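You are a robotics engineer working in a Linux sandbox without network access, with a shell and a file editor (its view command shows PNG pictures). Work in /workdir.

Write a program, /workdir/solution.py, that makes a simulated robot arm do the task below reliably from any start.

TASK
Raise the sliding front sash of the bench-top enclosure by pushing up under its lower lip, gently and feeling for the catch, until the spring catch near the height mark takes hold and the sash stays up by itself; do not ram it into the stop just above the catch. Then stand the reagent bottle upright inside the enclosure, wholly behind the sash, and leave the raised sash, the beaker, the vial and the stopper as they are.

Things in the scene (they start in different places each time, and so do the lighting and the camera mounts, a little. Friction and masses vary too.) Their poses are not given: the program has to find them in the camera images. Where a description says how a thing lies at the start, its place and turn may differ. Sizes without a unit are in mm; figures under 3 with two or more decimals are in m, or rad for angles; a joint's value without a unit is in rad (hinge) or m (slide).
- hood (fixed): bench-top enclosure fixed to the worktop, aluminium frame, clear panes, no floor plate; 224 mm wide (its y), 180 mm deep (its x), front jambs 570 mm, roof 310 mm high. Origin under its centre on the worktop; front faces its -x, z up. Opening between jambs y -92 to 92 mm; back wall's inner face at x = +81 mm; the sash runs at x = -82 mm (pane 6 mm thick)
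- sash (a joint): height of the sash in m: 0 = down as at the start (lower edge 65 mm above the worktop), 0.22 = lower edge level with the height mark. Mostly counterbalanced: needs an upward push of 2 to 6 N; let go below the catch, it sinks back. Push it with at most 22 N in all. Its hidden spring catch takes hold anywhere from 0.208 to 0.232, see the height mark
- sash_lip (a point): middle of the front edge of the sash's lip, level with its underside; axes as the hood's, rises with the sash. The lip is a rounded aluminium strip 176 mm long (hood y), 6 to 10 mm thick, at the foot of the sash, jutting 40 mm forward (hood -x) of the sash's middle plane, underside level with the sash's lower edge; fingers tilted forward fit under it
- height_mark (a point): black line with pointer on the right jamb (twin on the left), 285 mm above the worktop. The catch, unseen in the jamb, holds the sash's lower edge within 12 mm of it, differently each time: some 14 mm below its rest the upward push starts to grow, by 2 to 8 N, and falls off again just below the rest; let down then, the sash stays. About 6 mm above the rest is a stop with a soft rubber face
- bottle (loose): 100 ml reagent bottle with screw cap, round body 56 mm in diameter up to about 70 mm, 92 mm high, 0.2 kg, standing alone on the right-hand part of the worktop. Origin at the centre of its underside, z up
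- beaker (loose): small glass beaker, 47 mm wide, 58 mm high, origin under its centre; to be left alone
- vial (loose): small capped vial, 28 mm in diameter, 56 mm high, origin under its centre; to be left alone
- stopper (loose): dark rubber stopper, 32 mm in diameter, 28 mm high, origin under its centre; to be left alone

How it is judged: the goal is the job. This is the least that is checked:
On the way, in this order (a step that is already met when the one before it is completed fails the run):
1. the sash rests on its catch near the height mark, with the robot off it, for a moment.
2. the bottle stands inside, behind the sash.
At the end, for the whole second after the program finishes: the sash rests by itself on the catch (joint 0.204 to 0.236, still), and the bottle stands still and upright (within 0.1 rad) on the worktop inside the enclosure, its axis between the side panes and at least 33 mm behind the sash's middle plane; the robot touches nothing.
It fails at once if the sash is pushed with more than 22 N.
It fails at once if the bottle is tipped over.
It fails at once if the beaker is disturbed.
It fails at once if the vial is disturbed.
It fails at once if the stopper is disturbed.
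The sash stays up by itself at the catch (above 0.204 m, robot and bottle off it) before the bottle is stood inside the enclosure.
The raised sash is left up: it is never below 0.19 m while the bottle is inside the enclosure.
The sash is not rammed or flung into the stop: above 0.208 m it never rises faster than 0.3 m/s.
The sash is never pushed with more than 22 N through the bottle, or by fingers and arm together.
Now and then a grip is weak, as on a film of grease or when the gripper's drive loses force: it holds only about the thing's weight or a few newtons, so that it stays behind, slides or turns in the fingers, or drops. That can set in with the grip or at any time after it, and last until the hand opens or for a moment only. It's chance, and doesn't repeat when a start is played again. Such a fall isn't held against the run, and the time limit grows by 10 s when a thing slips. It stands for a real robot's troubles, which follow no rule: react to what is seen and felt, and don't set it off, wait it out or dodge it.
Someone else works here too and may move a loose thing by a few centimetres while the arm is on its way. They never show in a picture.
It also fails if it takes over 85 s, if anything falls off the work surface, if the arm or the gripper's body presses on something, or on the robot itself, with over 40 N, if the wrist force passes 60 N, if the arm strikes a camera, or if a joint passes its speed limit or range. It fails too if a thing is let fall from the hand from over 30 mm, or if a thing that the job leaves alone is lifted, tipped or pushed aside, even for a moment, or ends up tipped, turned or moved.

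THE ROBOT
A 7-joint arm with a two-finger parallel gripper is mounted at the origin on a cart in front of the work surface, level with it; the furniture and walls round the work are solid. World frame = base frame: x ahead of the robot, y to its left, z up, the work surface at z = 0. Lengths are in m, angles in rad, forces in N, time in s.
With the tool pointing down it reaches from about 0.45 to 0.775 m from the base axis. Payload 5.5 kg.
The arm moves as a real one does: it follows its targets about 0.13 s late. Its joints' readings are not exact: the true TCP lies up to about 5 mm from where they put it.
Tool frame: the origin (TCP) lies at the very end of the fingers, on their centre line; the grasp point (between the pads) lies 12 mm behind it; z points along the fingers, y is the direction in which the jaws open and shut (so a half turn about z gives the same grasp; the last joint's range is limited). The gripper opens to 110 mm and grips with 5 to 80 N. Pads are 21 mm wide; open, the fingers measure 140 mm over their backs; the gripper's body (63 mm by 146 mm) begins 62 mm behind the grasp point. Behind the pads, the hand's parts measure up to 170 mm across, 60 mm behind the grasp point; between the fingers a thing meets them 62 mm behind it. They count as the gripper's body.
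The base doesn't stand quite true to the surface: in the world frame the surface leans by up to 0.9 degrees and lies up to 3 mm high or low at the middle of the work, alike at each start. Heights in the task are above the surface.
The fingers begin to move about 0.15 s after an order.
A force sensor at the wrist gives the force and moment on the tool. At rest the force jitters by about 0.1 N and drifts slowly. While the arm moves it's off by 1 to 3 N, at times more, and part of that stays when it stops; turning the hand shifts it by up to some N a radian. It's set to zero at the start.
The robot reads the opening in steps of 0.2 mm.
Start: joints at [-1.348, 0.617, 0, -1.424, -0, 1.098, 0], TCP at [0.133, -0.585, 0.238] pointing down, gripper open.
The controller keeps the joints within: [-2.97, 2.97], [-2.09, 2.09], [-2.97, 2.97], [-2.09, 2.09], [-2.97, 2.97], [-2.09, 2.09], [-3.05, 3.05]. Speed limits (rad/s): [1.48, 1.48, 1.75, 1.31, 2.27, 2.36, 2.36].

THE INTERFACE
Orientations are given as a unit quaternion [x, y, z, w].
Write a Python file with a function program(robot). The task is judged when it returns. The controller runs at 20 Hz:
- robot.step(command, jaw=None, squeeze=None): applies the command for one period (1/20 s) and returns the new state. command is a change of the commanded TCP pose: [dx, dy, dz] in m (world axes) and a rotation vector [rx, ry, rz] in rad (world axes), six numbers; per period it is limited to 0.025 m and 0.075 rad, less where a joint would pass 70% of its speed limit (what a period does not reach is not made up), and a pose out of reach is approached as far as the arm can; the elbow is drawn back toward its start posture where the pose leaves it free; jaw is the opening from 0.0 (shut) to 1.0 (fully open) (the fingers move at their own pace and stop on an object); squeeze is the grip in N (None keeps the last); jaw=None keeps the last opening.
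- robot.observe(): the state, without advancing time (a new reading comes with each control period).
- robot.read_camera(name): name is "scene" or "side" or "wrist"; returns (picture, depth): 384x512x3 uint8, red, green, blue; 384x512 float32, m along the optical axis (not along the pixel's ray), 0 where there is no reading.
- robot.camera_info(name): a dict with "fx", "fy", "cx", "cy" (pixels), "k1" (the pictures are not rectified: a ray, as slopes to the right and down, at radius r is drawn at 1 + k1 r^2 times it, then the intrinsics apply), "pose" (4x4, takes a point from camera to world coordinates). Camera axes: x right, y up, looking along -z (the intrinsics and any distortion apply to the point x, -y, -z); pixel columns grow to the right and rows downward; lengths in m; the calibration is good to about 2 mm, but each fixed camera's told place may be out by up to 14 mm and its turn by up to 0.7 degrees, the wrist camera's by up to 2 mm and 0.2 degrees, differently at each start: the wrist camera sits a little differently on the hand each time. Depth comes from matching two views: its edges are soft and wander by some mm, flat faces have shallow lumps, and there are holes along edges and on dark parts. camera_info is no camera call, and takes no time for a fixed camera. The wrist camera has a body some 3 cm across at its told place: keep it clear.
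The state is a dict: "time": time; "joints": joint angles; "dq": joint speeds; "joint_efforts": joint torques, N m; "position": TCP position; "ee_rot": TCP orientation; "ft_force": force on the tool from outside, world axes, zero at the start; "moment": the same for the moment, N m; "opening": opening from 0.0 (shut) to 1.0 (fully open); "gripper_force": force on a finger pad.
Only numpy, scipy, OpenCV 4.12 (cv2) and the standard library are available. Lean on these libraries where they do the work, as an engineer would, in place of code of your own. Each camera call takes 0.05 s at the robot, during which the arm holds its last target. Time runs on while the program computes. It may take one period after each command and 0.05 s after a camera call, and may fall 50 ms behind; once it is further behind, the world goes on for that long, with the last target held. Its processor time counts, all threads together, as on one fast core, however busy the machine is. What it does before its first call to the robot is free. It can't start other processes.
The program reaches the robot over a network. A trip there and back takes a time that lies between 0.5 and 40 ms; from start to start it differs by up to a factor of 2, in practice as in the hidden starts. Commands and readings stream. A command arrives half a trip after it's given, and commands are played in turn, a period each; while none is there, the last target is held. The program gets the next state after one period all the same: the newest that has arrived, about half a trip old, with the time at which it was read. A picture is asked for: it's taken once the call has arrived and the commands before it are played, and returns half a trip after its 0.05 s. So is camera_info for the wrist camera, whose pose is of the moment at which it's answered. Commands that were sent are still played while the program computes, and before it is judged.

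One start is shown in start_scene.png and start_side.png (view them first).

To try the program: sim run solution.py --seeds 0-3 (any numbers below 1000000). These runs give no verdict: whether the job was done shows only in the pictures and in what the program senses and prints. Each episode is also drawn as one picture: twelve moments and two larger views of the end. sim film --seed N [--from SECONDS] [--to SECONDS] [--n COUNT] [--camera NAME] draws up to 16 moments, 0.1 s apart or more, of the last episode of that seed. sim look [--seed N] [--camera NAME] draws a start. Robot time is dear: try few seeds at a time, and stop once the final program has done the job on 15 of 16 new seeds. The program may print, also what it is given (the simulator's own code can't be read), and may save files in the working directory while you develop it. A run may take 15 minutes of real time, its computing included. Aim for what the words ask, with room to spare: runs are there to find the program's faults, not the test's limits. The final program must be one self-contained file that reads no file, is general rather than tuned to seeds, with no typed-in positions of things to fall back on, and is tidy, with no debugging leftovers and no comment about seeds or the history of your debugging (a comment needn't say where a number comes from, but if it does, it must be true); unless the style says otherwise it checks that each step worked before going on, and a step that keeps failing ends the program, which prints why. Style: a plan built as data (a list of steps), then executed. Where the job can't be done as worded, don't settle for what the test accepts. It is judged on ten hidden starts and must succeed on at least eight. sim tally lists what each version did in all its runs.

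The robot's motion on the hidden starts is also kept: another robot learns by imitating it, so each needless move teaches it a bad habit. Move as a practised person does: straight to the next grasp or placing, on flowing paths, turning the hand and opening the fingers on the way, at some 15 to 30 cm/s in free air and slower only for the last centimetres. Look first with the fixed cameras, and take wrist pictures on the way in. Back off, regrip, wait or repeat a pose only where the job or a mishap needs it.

View /workdir/start_scene.png

View /workdir/start_side.png

```bash
cd /workdir; ls -la; sim --help; which sim; python3 -c "import sys;print(sys.version)"; nproc
```

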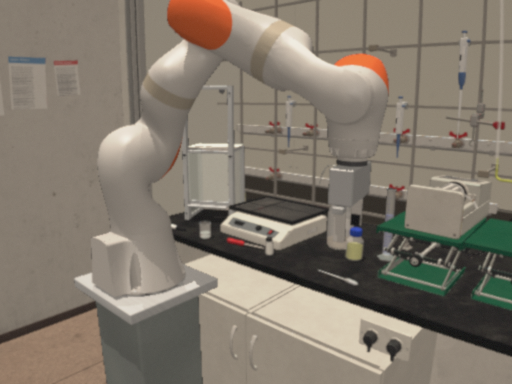

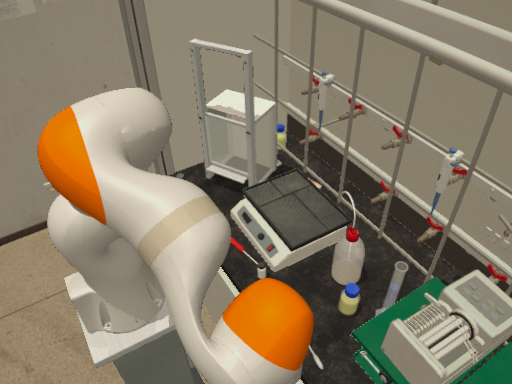

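```text
total 540
drwxr-xr-x  3 agent agent   4096 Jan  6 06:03 .
drwxr-xr-x 23 root  root    4096 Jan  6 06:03 ..
drwxr-xr-x  2 agent agent   4096 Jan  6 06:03 pics
-rw-r--r--  1 agent agent 250894 Jan  1  1970 start_scene.png
-rw-r--r--  1 agent agent 286550 Jan  1  1970 start_side.png
usage: sim [-h] {run,look,film,tally} ...

positional arguments:
  {run,look,film,tally}

options:
  -h, --help            show this help message and exit
/bin/sim
3.13.15 (main, Aug  5 2026, 12:25:43) [GCC 15.3.0]
4
```

```bash
cd /workdir; for c in run look film tally; do sim $c --help; done; ls pics; sim tally; python3 -c "import matplotlib; print('mpl')"; pip list 2>/dev/null
```

```bash
cd /workdir; for s in 1 2 3; do sim look --seed $s; done; sim look --seed 1 --camera wrist; ls pics
```

```text
usage: sim run [-h] [--seeds SEEDS] [--film] program

positional arguments:
  program

options:
  -h, --help     show this help message and exit
  --seeds SEEDS
  --film
usage: sim look [-h] [--seed SEED] [--camera CAMERA]

options:
  -h, --help       show this help message and exit
  --seed SEED
  --camera CAMERA
usage: sim film [-h] [--seed SEED] [--from START] [--to STOP] [--n N]
                [--camera CAMERA]

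options:
  -h, --help       show this help message and exit
  --seed SEED
  --from START
  --to STOP
  --n N
  --camera CAMERA
usage: sim tally [-h] [program]

positional arguments:
  program

options:
  -h, --help  show this help message and exit
no runs yet
Traceback (most recent call last):
  File "<string>", line 1, in <module>
    import matplotlib; print('mpl')
    ^^^^^^^^^^^^^^^^^
ModuleNotFoundError: No module named 'matplotlib'
```

```text
picture: /workdir/pics/look_1.png
picture: /workdir/pics/look_2.png
picture: /workdir/pics/look_3.png
picture: /workdir/pics/look_4.png
look_1.png
look_2.png
look_3.png
look_4.png
```

View /workdir/pics/look_1.png

View /workdir/pics/look_2.png

View /workdir/pics/look_3.png

View /workdir/pics/look_4.png

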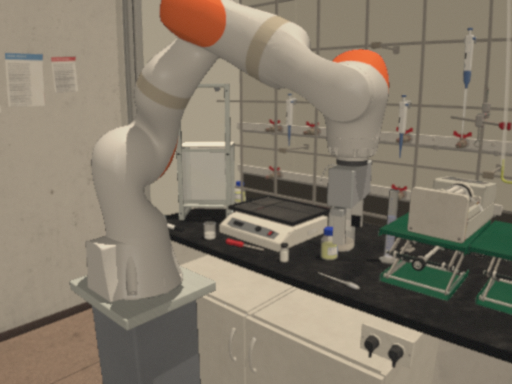

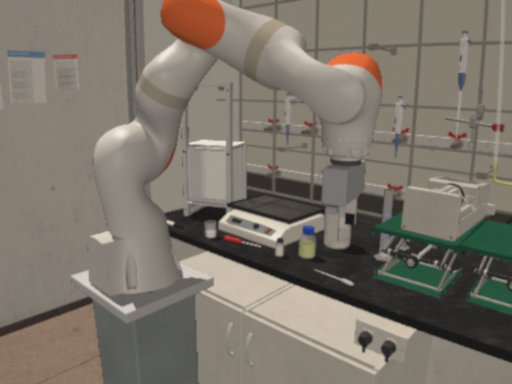

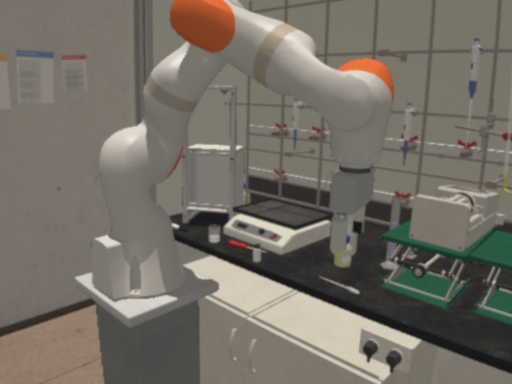

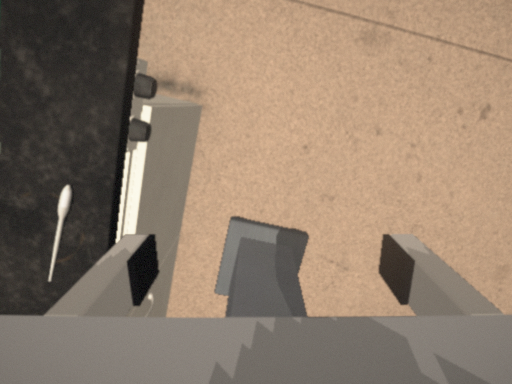

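```bash
cd /workdir; mkdir -p data; cat > probe0.py <<'E'
import numpy as np, pickle, glob
def program(robot):
    d={}
    for n in ("scene","side","wrist"):
        d[n]=(*robot.read_camera(n),robot.camera_info(n))
    d['state']=robot.observe()
    k=len(glob.glob('data/s_*.pkl'))
    pickle.dump(d,open(f'data/s_{k}.pkl','wb'))
    if k==0:
        print(d['state'])
        for n in ("scene","side","wrist"): print(n,d[n][2])
E
time sim run probe0.py --seeds 0-0;  ls data pics
```

```text
seed 0: ran (1.51 s)
  peaks (forces smoothed over 0.04 s; joint_speed as a share of its limit): {'wrist_N': 0.04, 'joint_speed': 0.0}
  printed:
    {'time': 0.2, 'joints': array([-1.34800823e+00,  6.17328559e-01,  4.31350533e-06, -1.42439328e+00,
           -4.60818905e-05,  1.09832130e+00, -8.09937189e-06]), 'dq': array([ 6.23627019e-04,  9.36263971e-04,  9.10174694e-05,  9.45804346e-04,
            5.08214635e-04,  1.90744824e-04, -2.70537759e-04]), 'joint_efforts': array([-2.90031970e-01, -6.00098172e+01, -7.30334860e-01,  2.47971132e+01,
           -6.05722160e-01,  5.83639904e-02, -2.28315523e-03]), 'position': array([ 0.13256512, -0.58519219,  0.2374955 ]), 'ee_rot': array([ 6.24106606e-01,  7.81338815e-01, -4.98601796e-04,  5.93306021e-04]), 'ft_force': array([-0.09691584, -0.01664376, -0.06396067]), 'moment': array([ 0.01799513,  0.00884012, -0.01691692]), 'gripper_force': 0.0, 'opening': 1.000289592760181}
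    scene {'fx': 414.61036561372856, 'fy': 414.61036561372856, 'cx': 253.11875600097144, 'cy': 192.22245794122395, 'k1': -0.11457728615876533, 'pose': array([[ 0.66543291,  0.1909466 , -0.72162209, -0.61142849],
           [-0.7451926 ,  0.11367309, -0.65708935, -1.00934511],
           [-0.04343996,  0.97499632,  0.21793381,  0.50995746],
           [ 0.        ,  0.        ,  0.        ,  1.        ]])}
    side {'fx': 417.1593995719044, 'fy': 417.1593995719044, 'cx': 258.12206948846796, 'cy': 190.8694964989423, 'k1': -0.09653992355251619, 'pose': array([[ 0.83888325,  0.3755389 , -0.39401196, -0.04539664],
           [-0.54358914,  0.540728  , -0.64196891, -0.85042457],
           [-0.028031  ,  0.75271759,  0.65774653,  1.03444074],
           [ 0.        ,  0.        ,  0.        ,  1.        ]])}
    wrist {'fx': 309.0572619642156, 'fy': 309.0572619642156, 'cx': 259.6827588037589, 'cy': 190.7392884386216, 'k1': -0.025401806144655634, 'pose': array([[-0.97503701,  0.21371867,  0.06022597,  0.15407312],
           [-0.22203892, -0.93694599, -0.26987206, -0.65245401],
           [-0.00124822, -0.27650775,  0.96101088,  0.37570435],
           [ 0.        ,  0.        ,  0.        ,  1.        ]])}
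1 run
data:
s_0.pkl

pics:
look_1.png
look_2.png
look_3.png
look_4.png

real	0m7.282s
user	0m0.038s
sys	0m0.004s
```

```bash
cd /workdir; sim run probe0.py --seeds 1-11 | grep -c ran; ls data; cat > ut.py <<'E'
import numpy as np, cv2, pickle
def cloud(depth,info):
    h,w=depth.shape
    u,v=np.meshgrid(np.arange(w),np.arange(h))
    xd=(u-info['cx'])/info['fx']; yd=(v-info['cy'])/info['fy']
    x,y=xd.copy(),yd.copy()
    for _ in range(8):
        f=1+info['k1']*(x*x+y*y); x,y=xd/f,yd/f
    P=np.stack([x*depth,-y*depth,-depth],-1)
    T=info['pose']
    return P@T[:3,:3].T+T[:3,3]
def ortho(pts,cols,ax=(0,1),lim=((-.1,1.1),(-.9,.8)),res=.002,order=2):
    a=((lim[0][1]-pts[:,ax[0]])/res).astype(int); b=((lim[1][1]-pts[:,ax[1]])/res).astype(int)
    H=int((lim[0][1]-lim[0][0])/res);W=int((lim[1][1]-lim[1][0])/res)
    im=np.full((H,W,3),(0,40,80),np.uint8)
    ok=(a>=0)&(a<H)&(b>=0)&(b<W)
    o=np.argsort(pts[ok,order])
    im[a[ok][o],b[ok][o]]=cols[ok][o]
    for t in np.arange(-1,1.2,.1):
        i=int(round((lim[0][1]-t)/res)); j=int(round((lim[1][1]-t)/res))
        if 0<=i<H: im[i,::4]=(0,255,0); cv2.putText(im,f'{t:.1f}',(0,i),0,.4,(255,255,0))
        if 0<=j<W: im[::4,j]=(0,255,0); cv2.putText(im,f'{t:.1f}',(j,10),0,.4,(255,255,0))
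    return im
def save(n,im): cv2.imwrite(n,im[...,::-1])
E
cat > v.py <<'E'
from ut import *
d=pickle.load(open('data/s_0.pkl','rb'))
ims=[]
for n in ('scene','side'):
    rgb,dep,info=d[n]
    c=cv2.applyColorMap(np.clip((dep-.8)/1.4*255,0,255).astype(np.uint8),cv2.COLORMAP_TURBO); c[dep==0]=0
    ims.append(np.hstack([rgb,c]))
save('a.png',cv2.resize(np.vstack(ims),None,fx=1.6,fy=1.6,interpolation=cv2.INTER_NEAREST))
P=[];C=[]
for n in ('scene','side'):
    rgb,dep,info=d[n]; p=cloud(dep,info); m=(dep>0)&(p[...,2]<.6)&(p[...,2]>-.03); P.append(p[m]);C.append(rgb[m])
save('b.png',cv2.resize(ortho(np.vstack(P),np.vstack(C),res=.003),None,fx=2.5,fy=2.5,interpolation=cv2.INTER_NEAREST))
E
python3 v.py
```

View /workdir/a.png

View /workdir/b.png

```text
11
s_0.pkl
s_1.pkl
s_10.pkl
s_11.pkl
s_2.pkl
s_3.pkl
s_4.pkl
s_5.pkl
s_6.pkl
s_7.pkl
s_8.pkl
s_9.pkl
```

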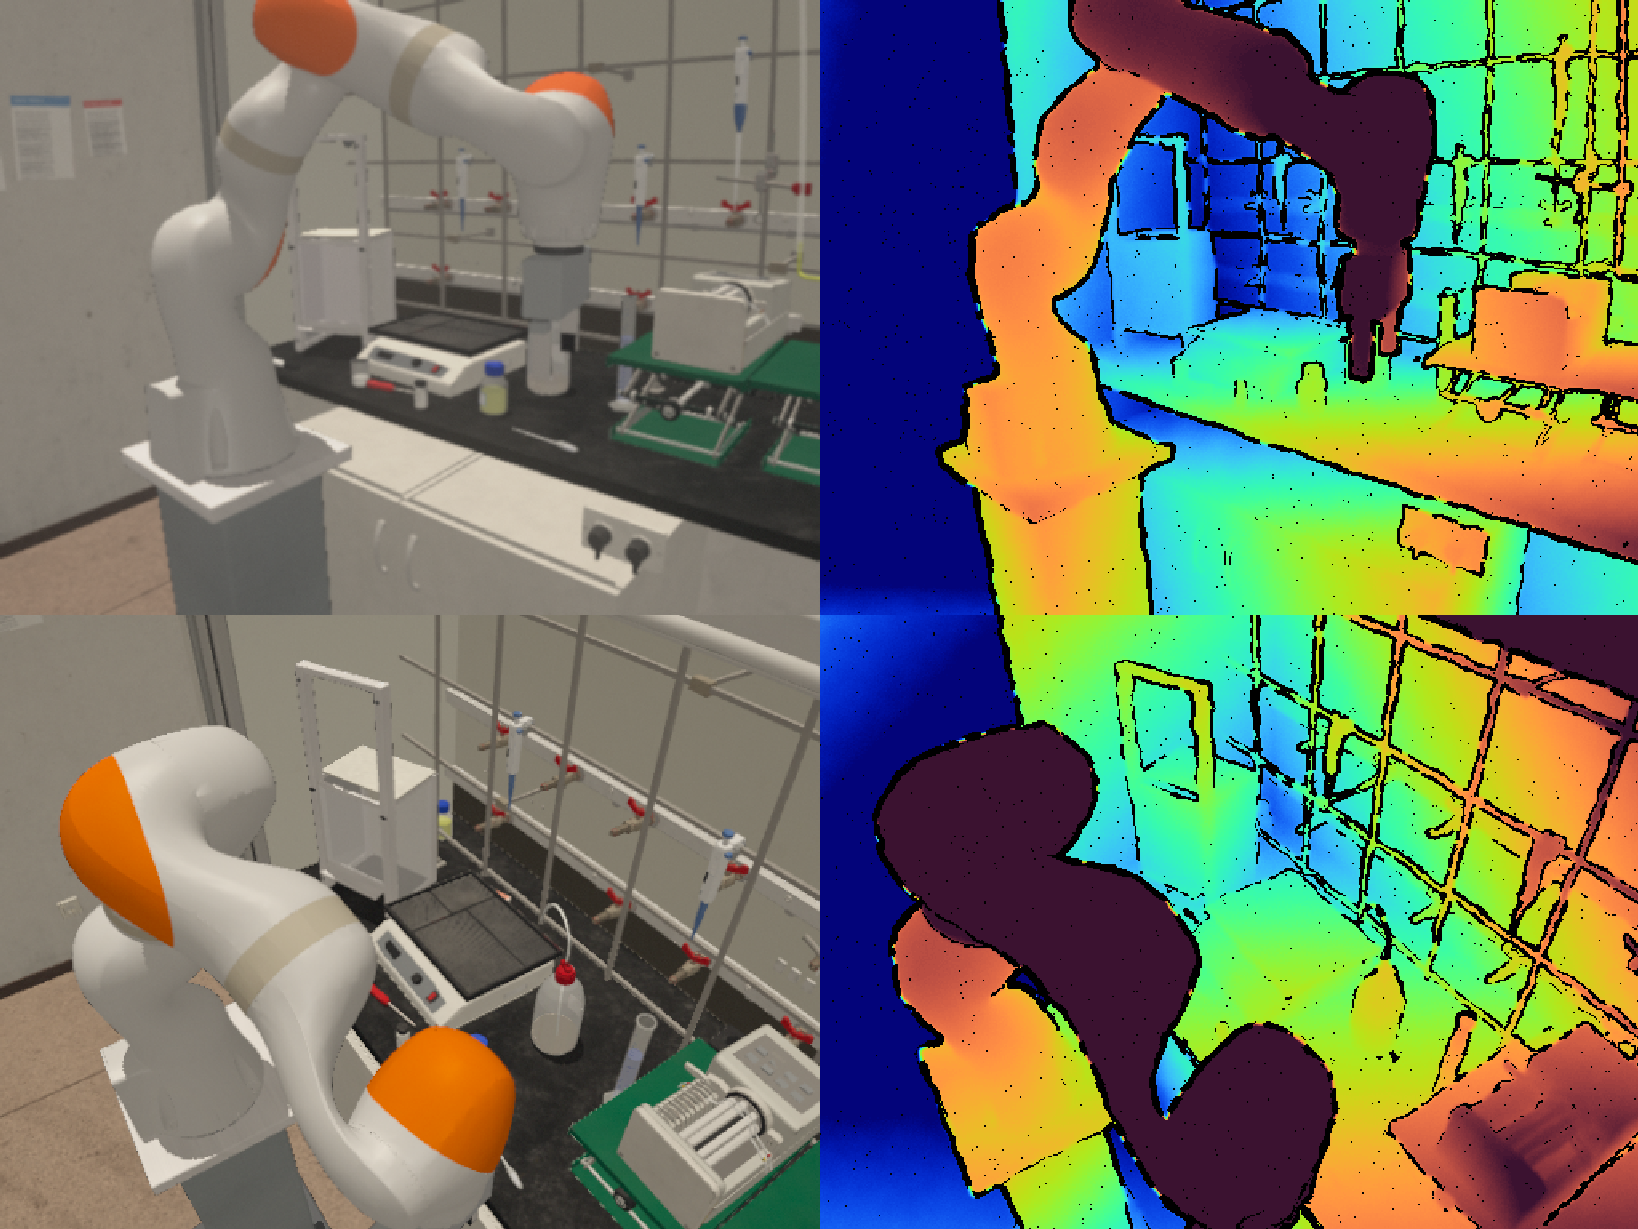

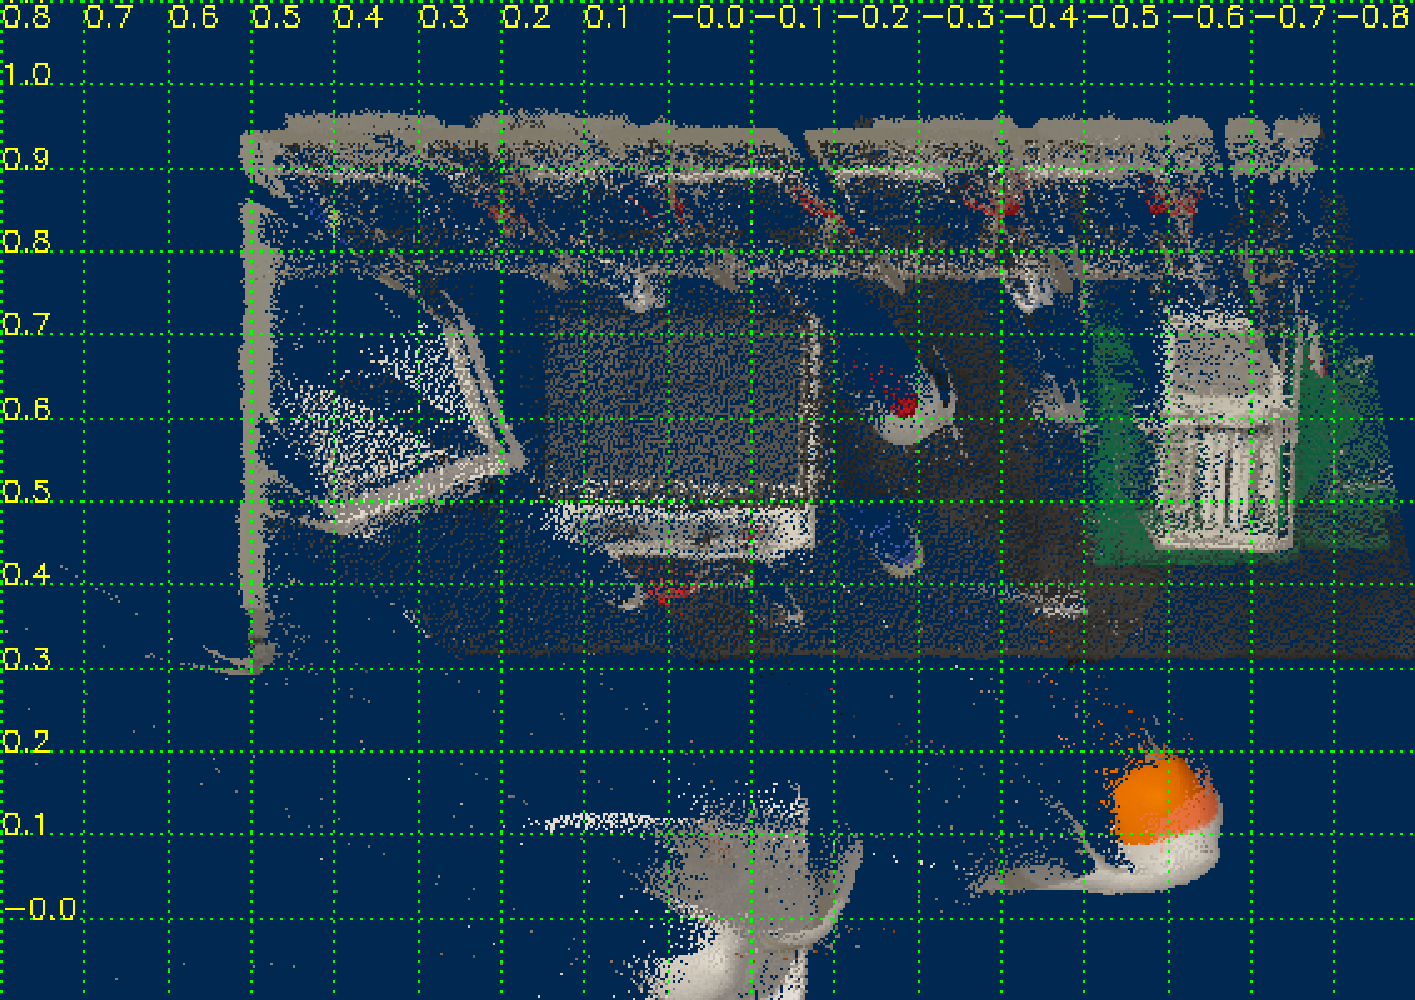

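```bash
cd /workdir; cat > v.py <<'E'
from ut import *
T=[];S=[];S2=[]
for k in range(12):
    d=pickle.load(open(f'data/s_{k}.pkl','rb'))
    P=[];C=[]
    for n in ('scene','side'):
        rgb,dep,info=d[n]; p=cloud(dep,info); m=(dep>0)&(p[...,2]<.6)&(p[...,2]>-.03); P.append(p[m]);C.append(rgb[m])
    T.append(ortho(np.vstack(P),np.vstack(C),res=.002,lim=((.28,.8),(-.55,.55))))
    S.append(cv2.resize(d['scene'][0][70:300,150:400],None,fx=1.8,fy=1.8))
    S2.append(cv2.resize(d['side'][0][20:340,150:420],None,fx=1.5,fy=1.5))
g=lambda L,n:np.vstack([np.hstack(L[i:i+n]) for i in range(0,len(L),n)])
save('a.png',g(T,3));save('b.png',g(S,4));save('c.png',g(S2,4))
E
python3 v.py
```

View /workdir/a.png

View /workdir/b.png

View /workdir/c.png

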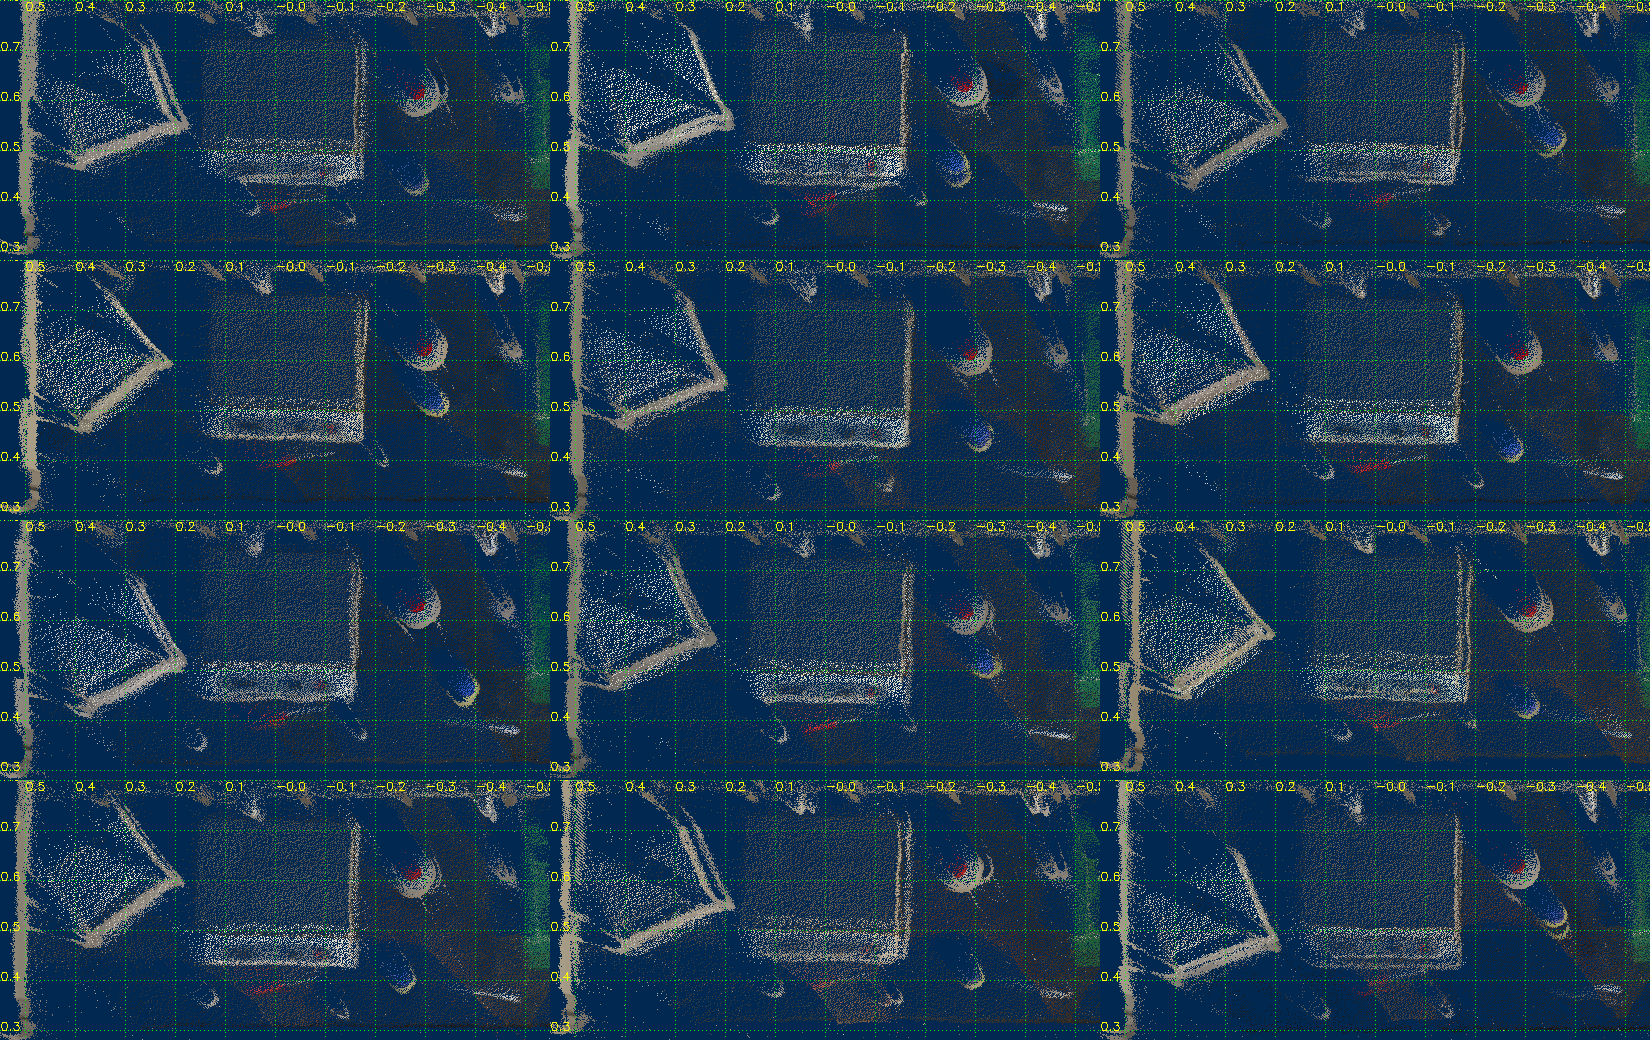

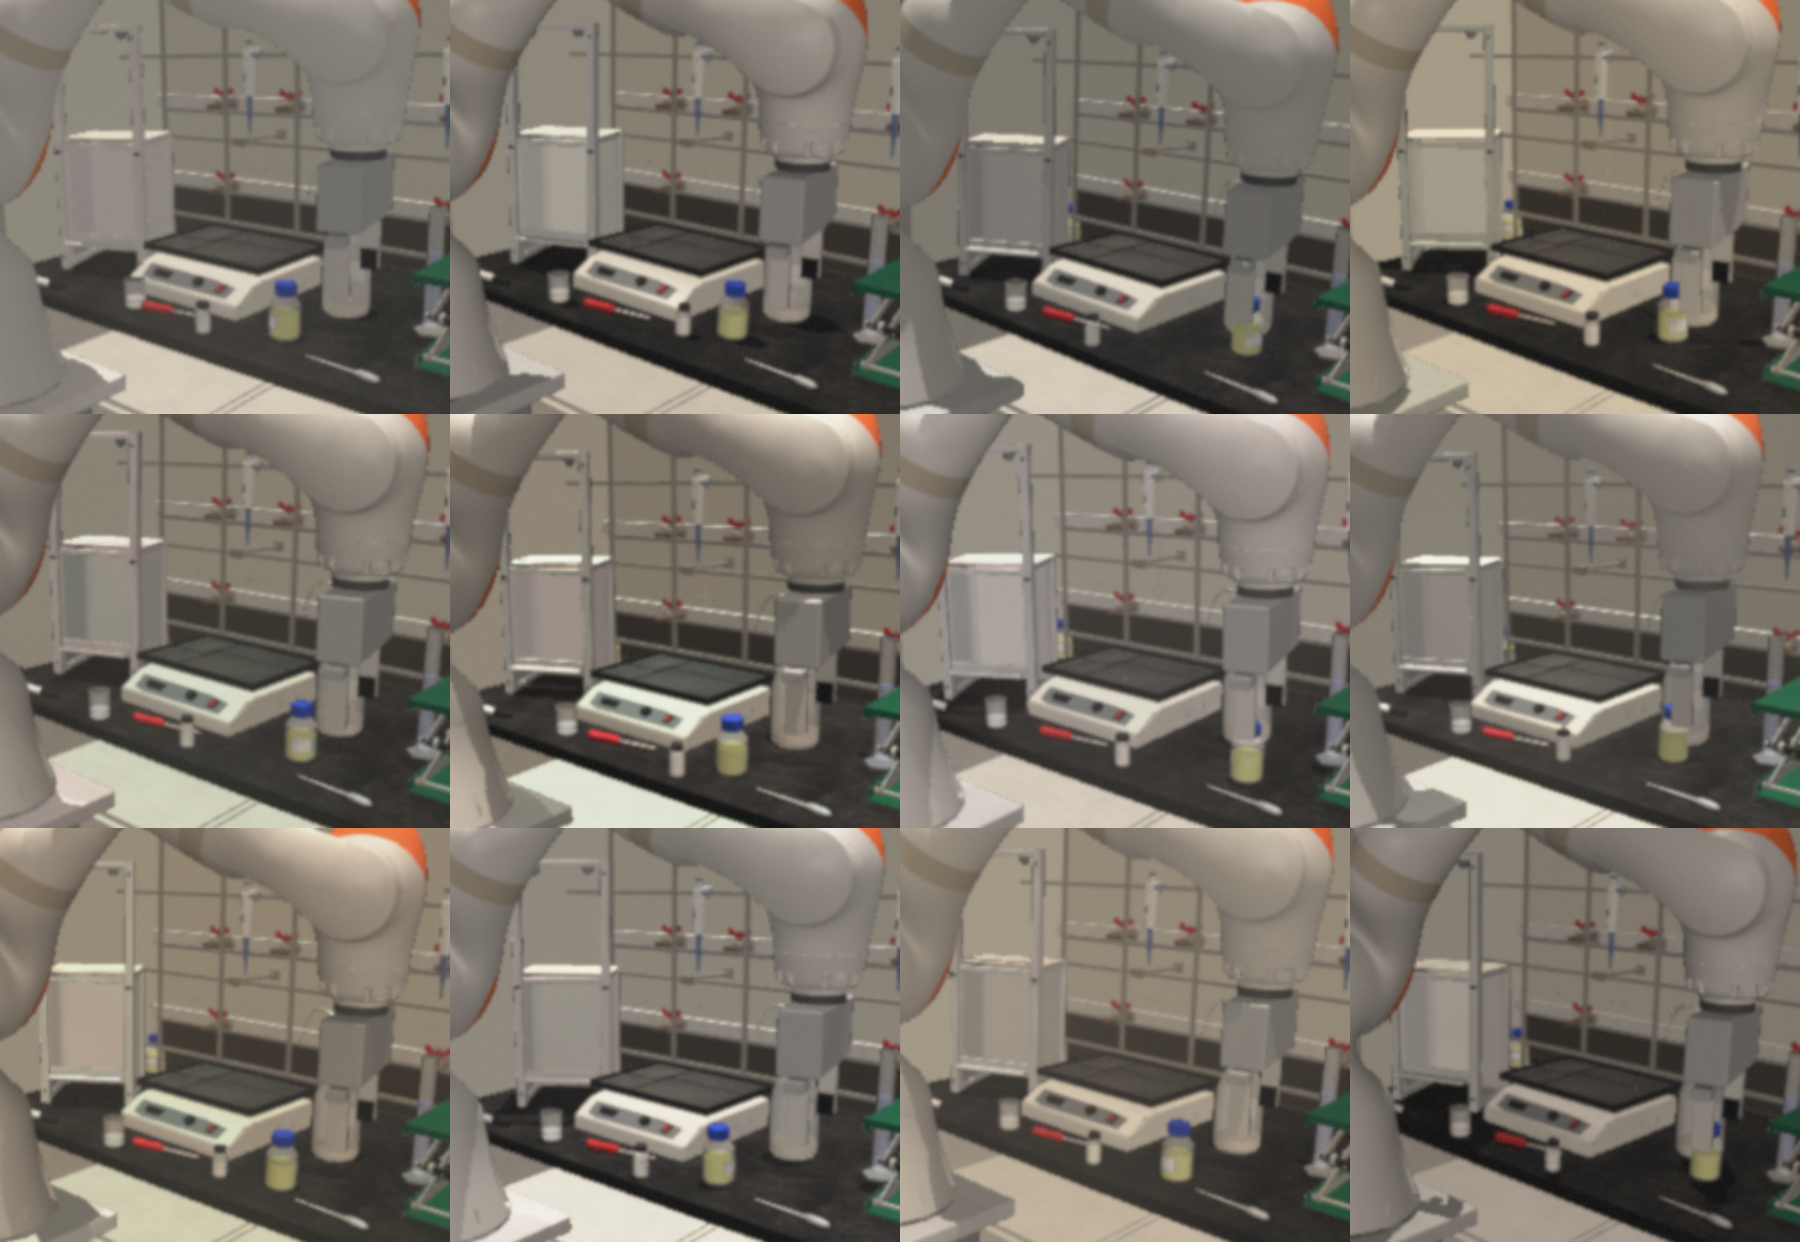

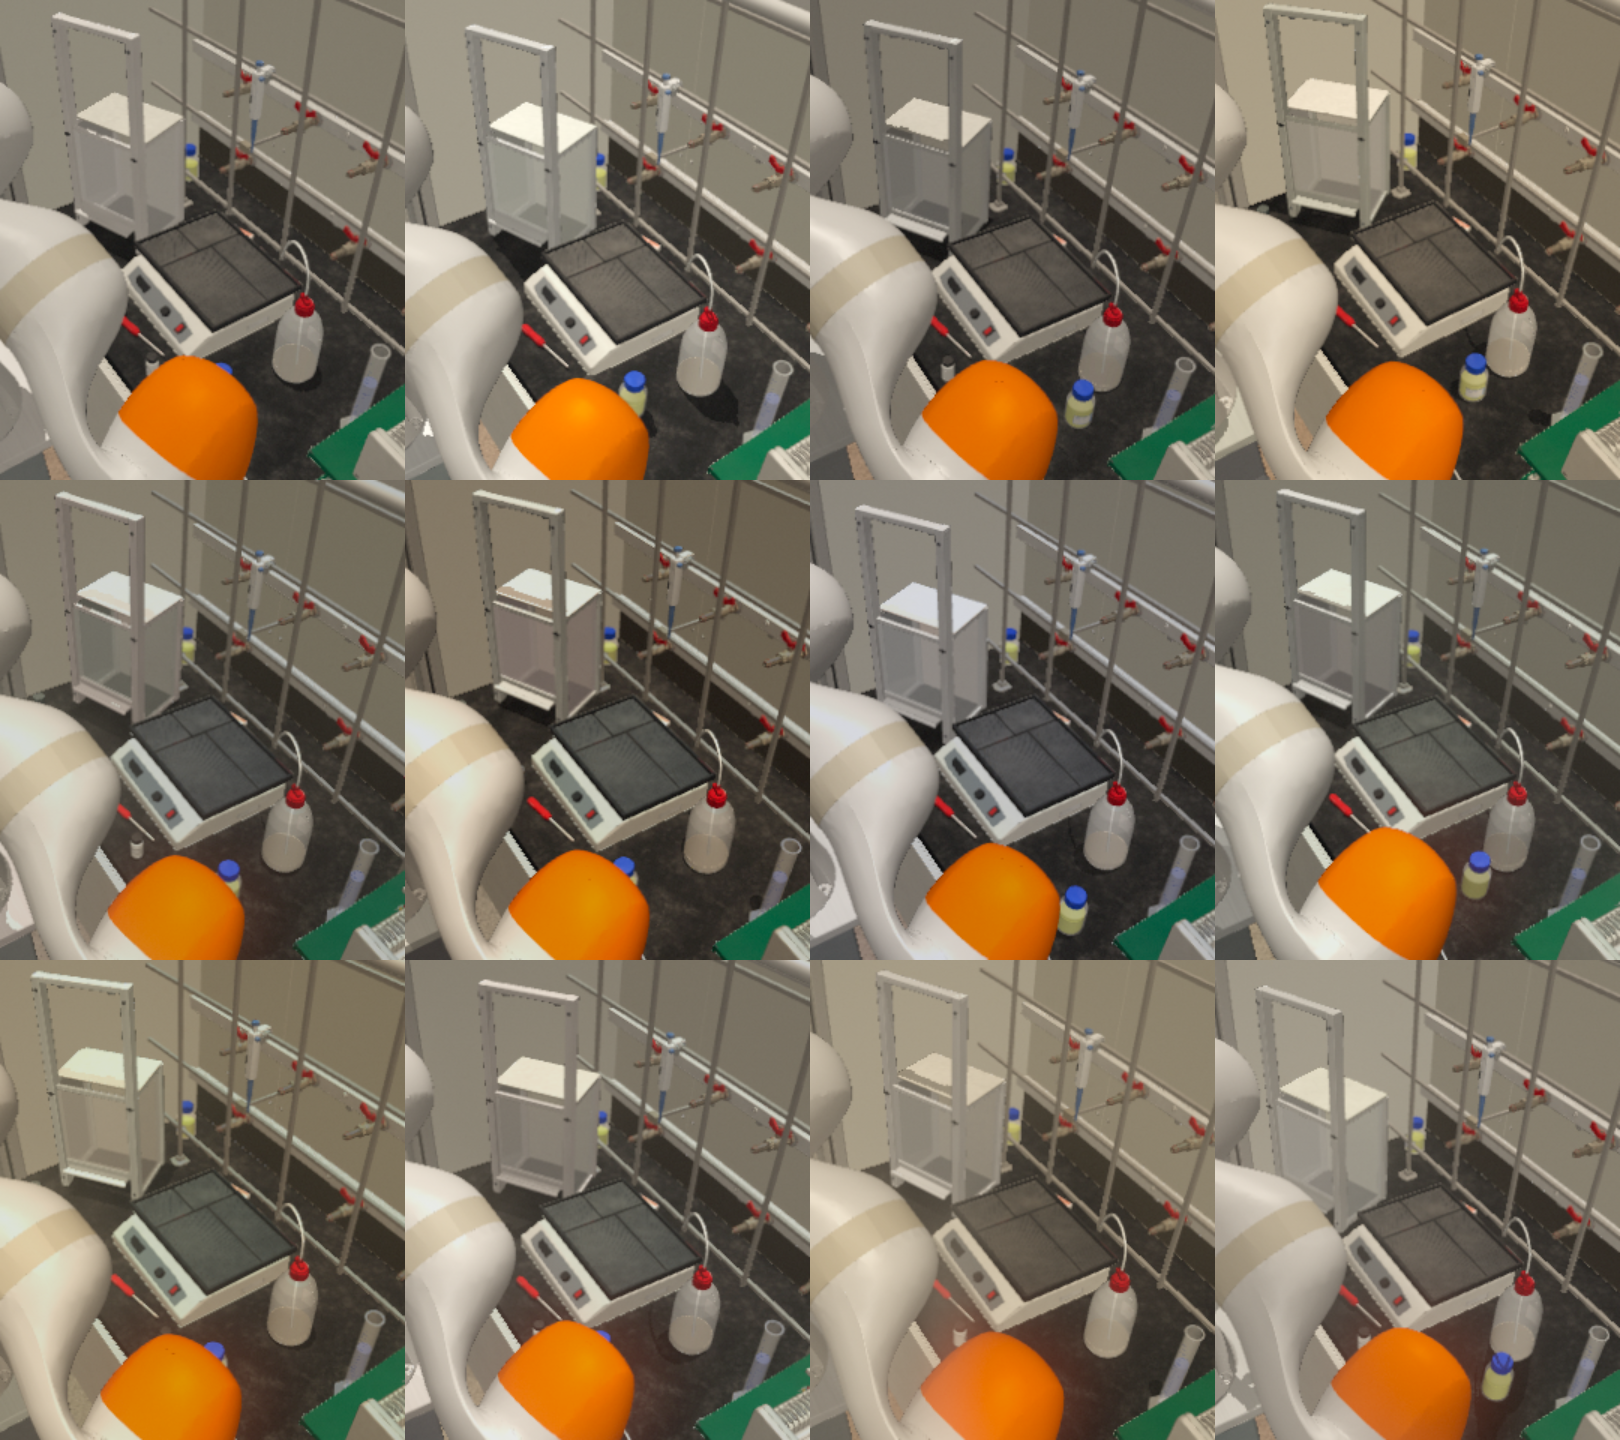

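```bash
cd /workdir; cat > hood0.py <<'E'
from ut import *
from scipy.optimize import least_squares
import time
CELL=.01; X0,Y0,NX,NY=0.,-1.,100,200
def grid(p):
    g=np.zeros((NX,NY),np.float32)
    i=((p[:,0]-X0)/CELL).astype(int); j=((p[:,1]-Y0)/CELL).astype(int)
    ok=(i>=0)&(i<NX)&(j>=0)&(j<NY); g[i[ok],j[ok]]=1; return g
def coarse(P):
    bands=[(.13,.26),(.37,.50),(.55,.585),(.62,.70)]
    G=[grid(P[(P[:,2]>a)&(P[:,2]<b)]) for a,b in bands]
    a=np.arange(-18,19)*CELL; dx,dy=np.meshgrid(a,a,indexing='ij')
    best=(-1e9,)
    for yaw in np.arange(-1.2,1.21,.08):
        c,s=np.cos(yaw),np.sin(yaw); x=c*dx+s*dy; y=-s*dx+c*dy
        front=(abs(x)<.013)&(abs(y)<.112); jamb=front&(abs(y)>.085)
        around=(x>-.09)&(x<.05)&(abs(y)<.14); ahead=around&(x<-.035)
        clear=around&((abs(x)>.035))
        K=[front*1.-ahead*1., jamb*2.-clear*.5-(front&(abs(y)<.06))*1., front*1.-clear*.5, -1.*front]
        S=sum(cv2.filter2D(g,-1,k.astype(np.float32),borderType=cv2.BORDER_CONSTANT) for g,k in zip(G,K))
        i,j=np.unravel_index(S.argmax(),S.shape)
        if S[i,j]>best[0]: best=(S[i,j],X0+(i+.5)*CELL,Y0+(j+.5)*CELL,yaw)
    return best
if __name__=='__main__':
  ims=[]
  for k in range(12):
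    d=pickle.load(open(f'data/s_{k}.pkl','rb'))
    out=[]
    for n in ('scene','side'):
        rgb,dep,info=d[n]; p=cloud(dep,info); m=dep>0
        t=time.time(); b=coarse(p[m]); out.append(np.round([*b,np.hypot(b[1],b[2]),b[3]-np.arctan2(b[2],b[1]),time.time()-t],3))
    print(k,*out)
E
python3 hood0.py
```

```text
0 [110.5     0.525   0.285   0.32    0.597  -0.177   0.865] [127.5     0.515   0.295   0.32    0.594  -0.2     0.864]
1 [103.      0.525   0.285   0.32    0.597  -0.177   0.862] [ 1.295e+02  5.350e-01  2.950e-01  4.000e-01  6.110e-01 -1.040e-01
  8.660e-01]
2 [8.50e+01 4.85e-01 2.95e-01 5.60e-01 5.68e-01 1.40e-02 8.61e-01] [1.245e+02 5.050e-01 2.750e-01 5.600e-01 5.750e-01 6.100e-02 8.730e-01]
3 [83.5    0.545  0.305  0.64   0.625  0.13   0.882] [113.      0.535   0.295   0.64    0.611   0.136   0.863]
4 [95.     0.525  0.305  0.32   0.607 -0.206  0.859] [ 1.305e+02  5.250e-01  3.050e-01  4.000e-01  6.070e-01 -1.260e-01
  8.660e-01]
5 [ 8.90e+01  5.45e-01  3.25e-01  4.80e-01  6.35e-01 -5.80e-02  8.70e-01] [130.      0.535   0.315   0.4     0.621  -0.132   0.865]
6 [ 8.85e+01  4.65e-01  2.95e-01  4.80e-01  5.51e-01 -8.50e-02  8.64e-01] [ 1.245e+02  4.750e-01  2.950e-01  4.800e-01  5.590e-01 -7.600e-02
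  8.690e-01]
7 [81.     0.535  0.315  0.32   0.621 -0.212  0.86 ] [126.      0.515   0.335   0.4     0.614  -0.177   0.858]
8 [77.5    0.525  0.325  0.64   0.617  0.086  0.856] [1.205e+02 5.150e-01 3.050e-01 5.600e-01 5.990e-01 2.500e-02 8.560e-01]
9 [89.5    0.545  0.275  0.64   0.61   0.173  0.85 ] [118.      0.545   0.295   0.64    0.62    0.144   0.849]
10 [92.     0.525  0.285  0.32   0.597 -0.177  0.856] [127.5     0.515   0.305   0.4     0.599  -0.135   0.855]
11 [69.     0.435 -0.645  0.     0.778  0.977  0.873] [127.      0.455   0.305   0.32    0.548  -0.271   0.868]
```

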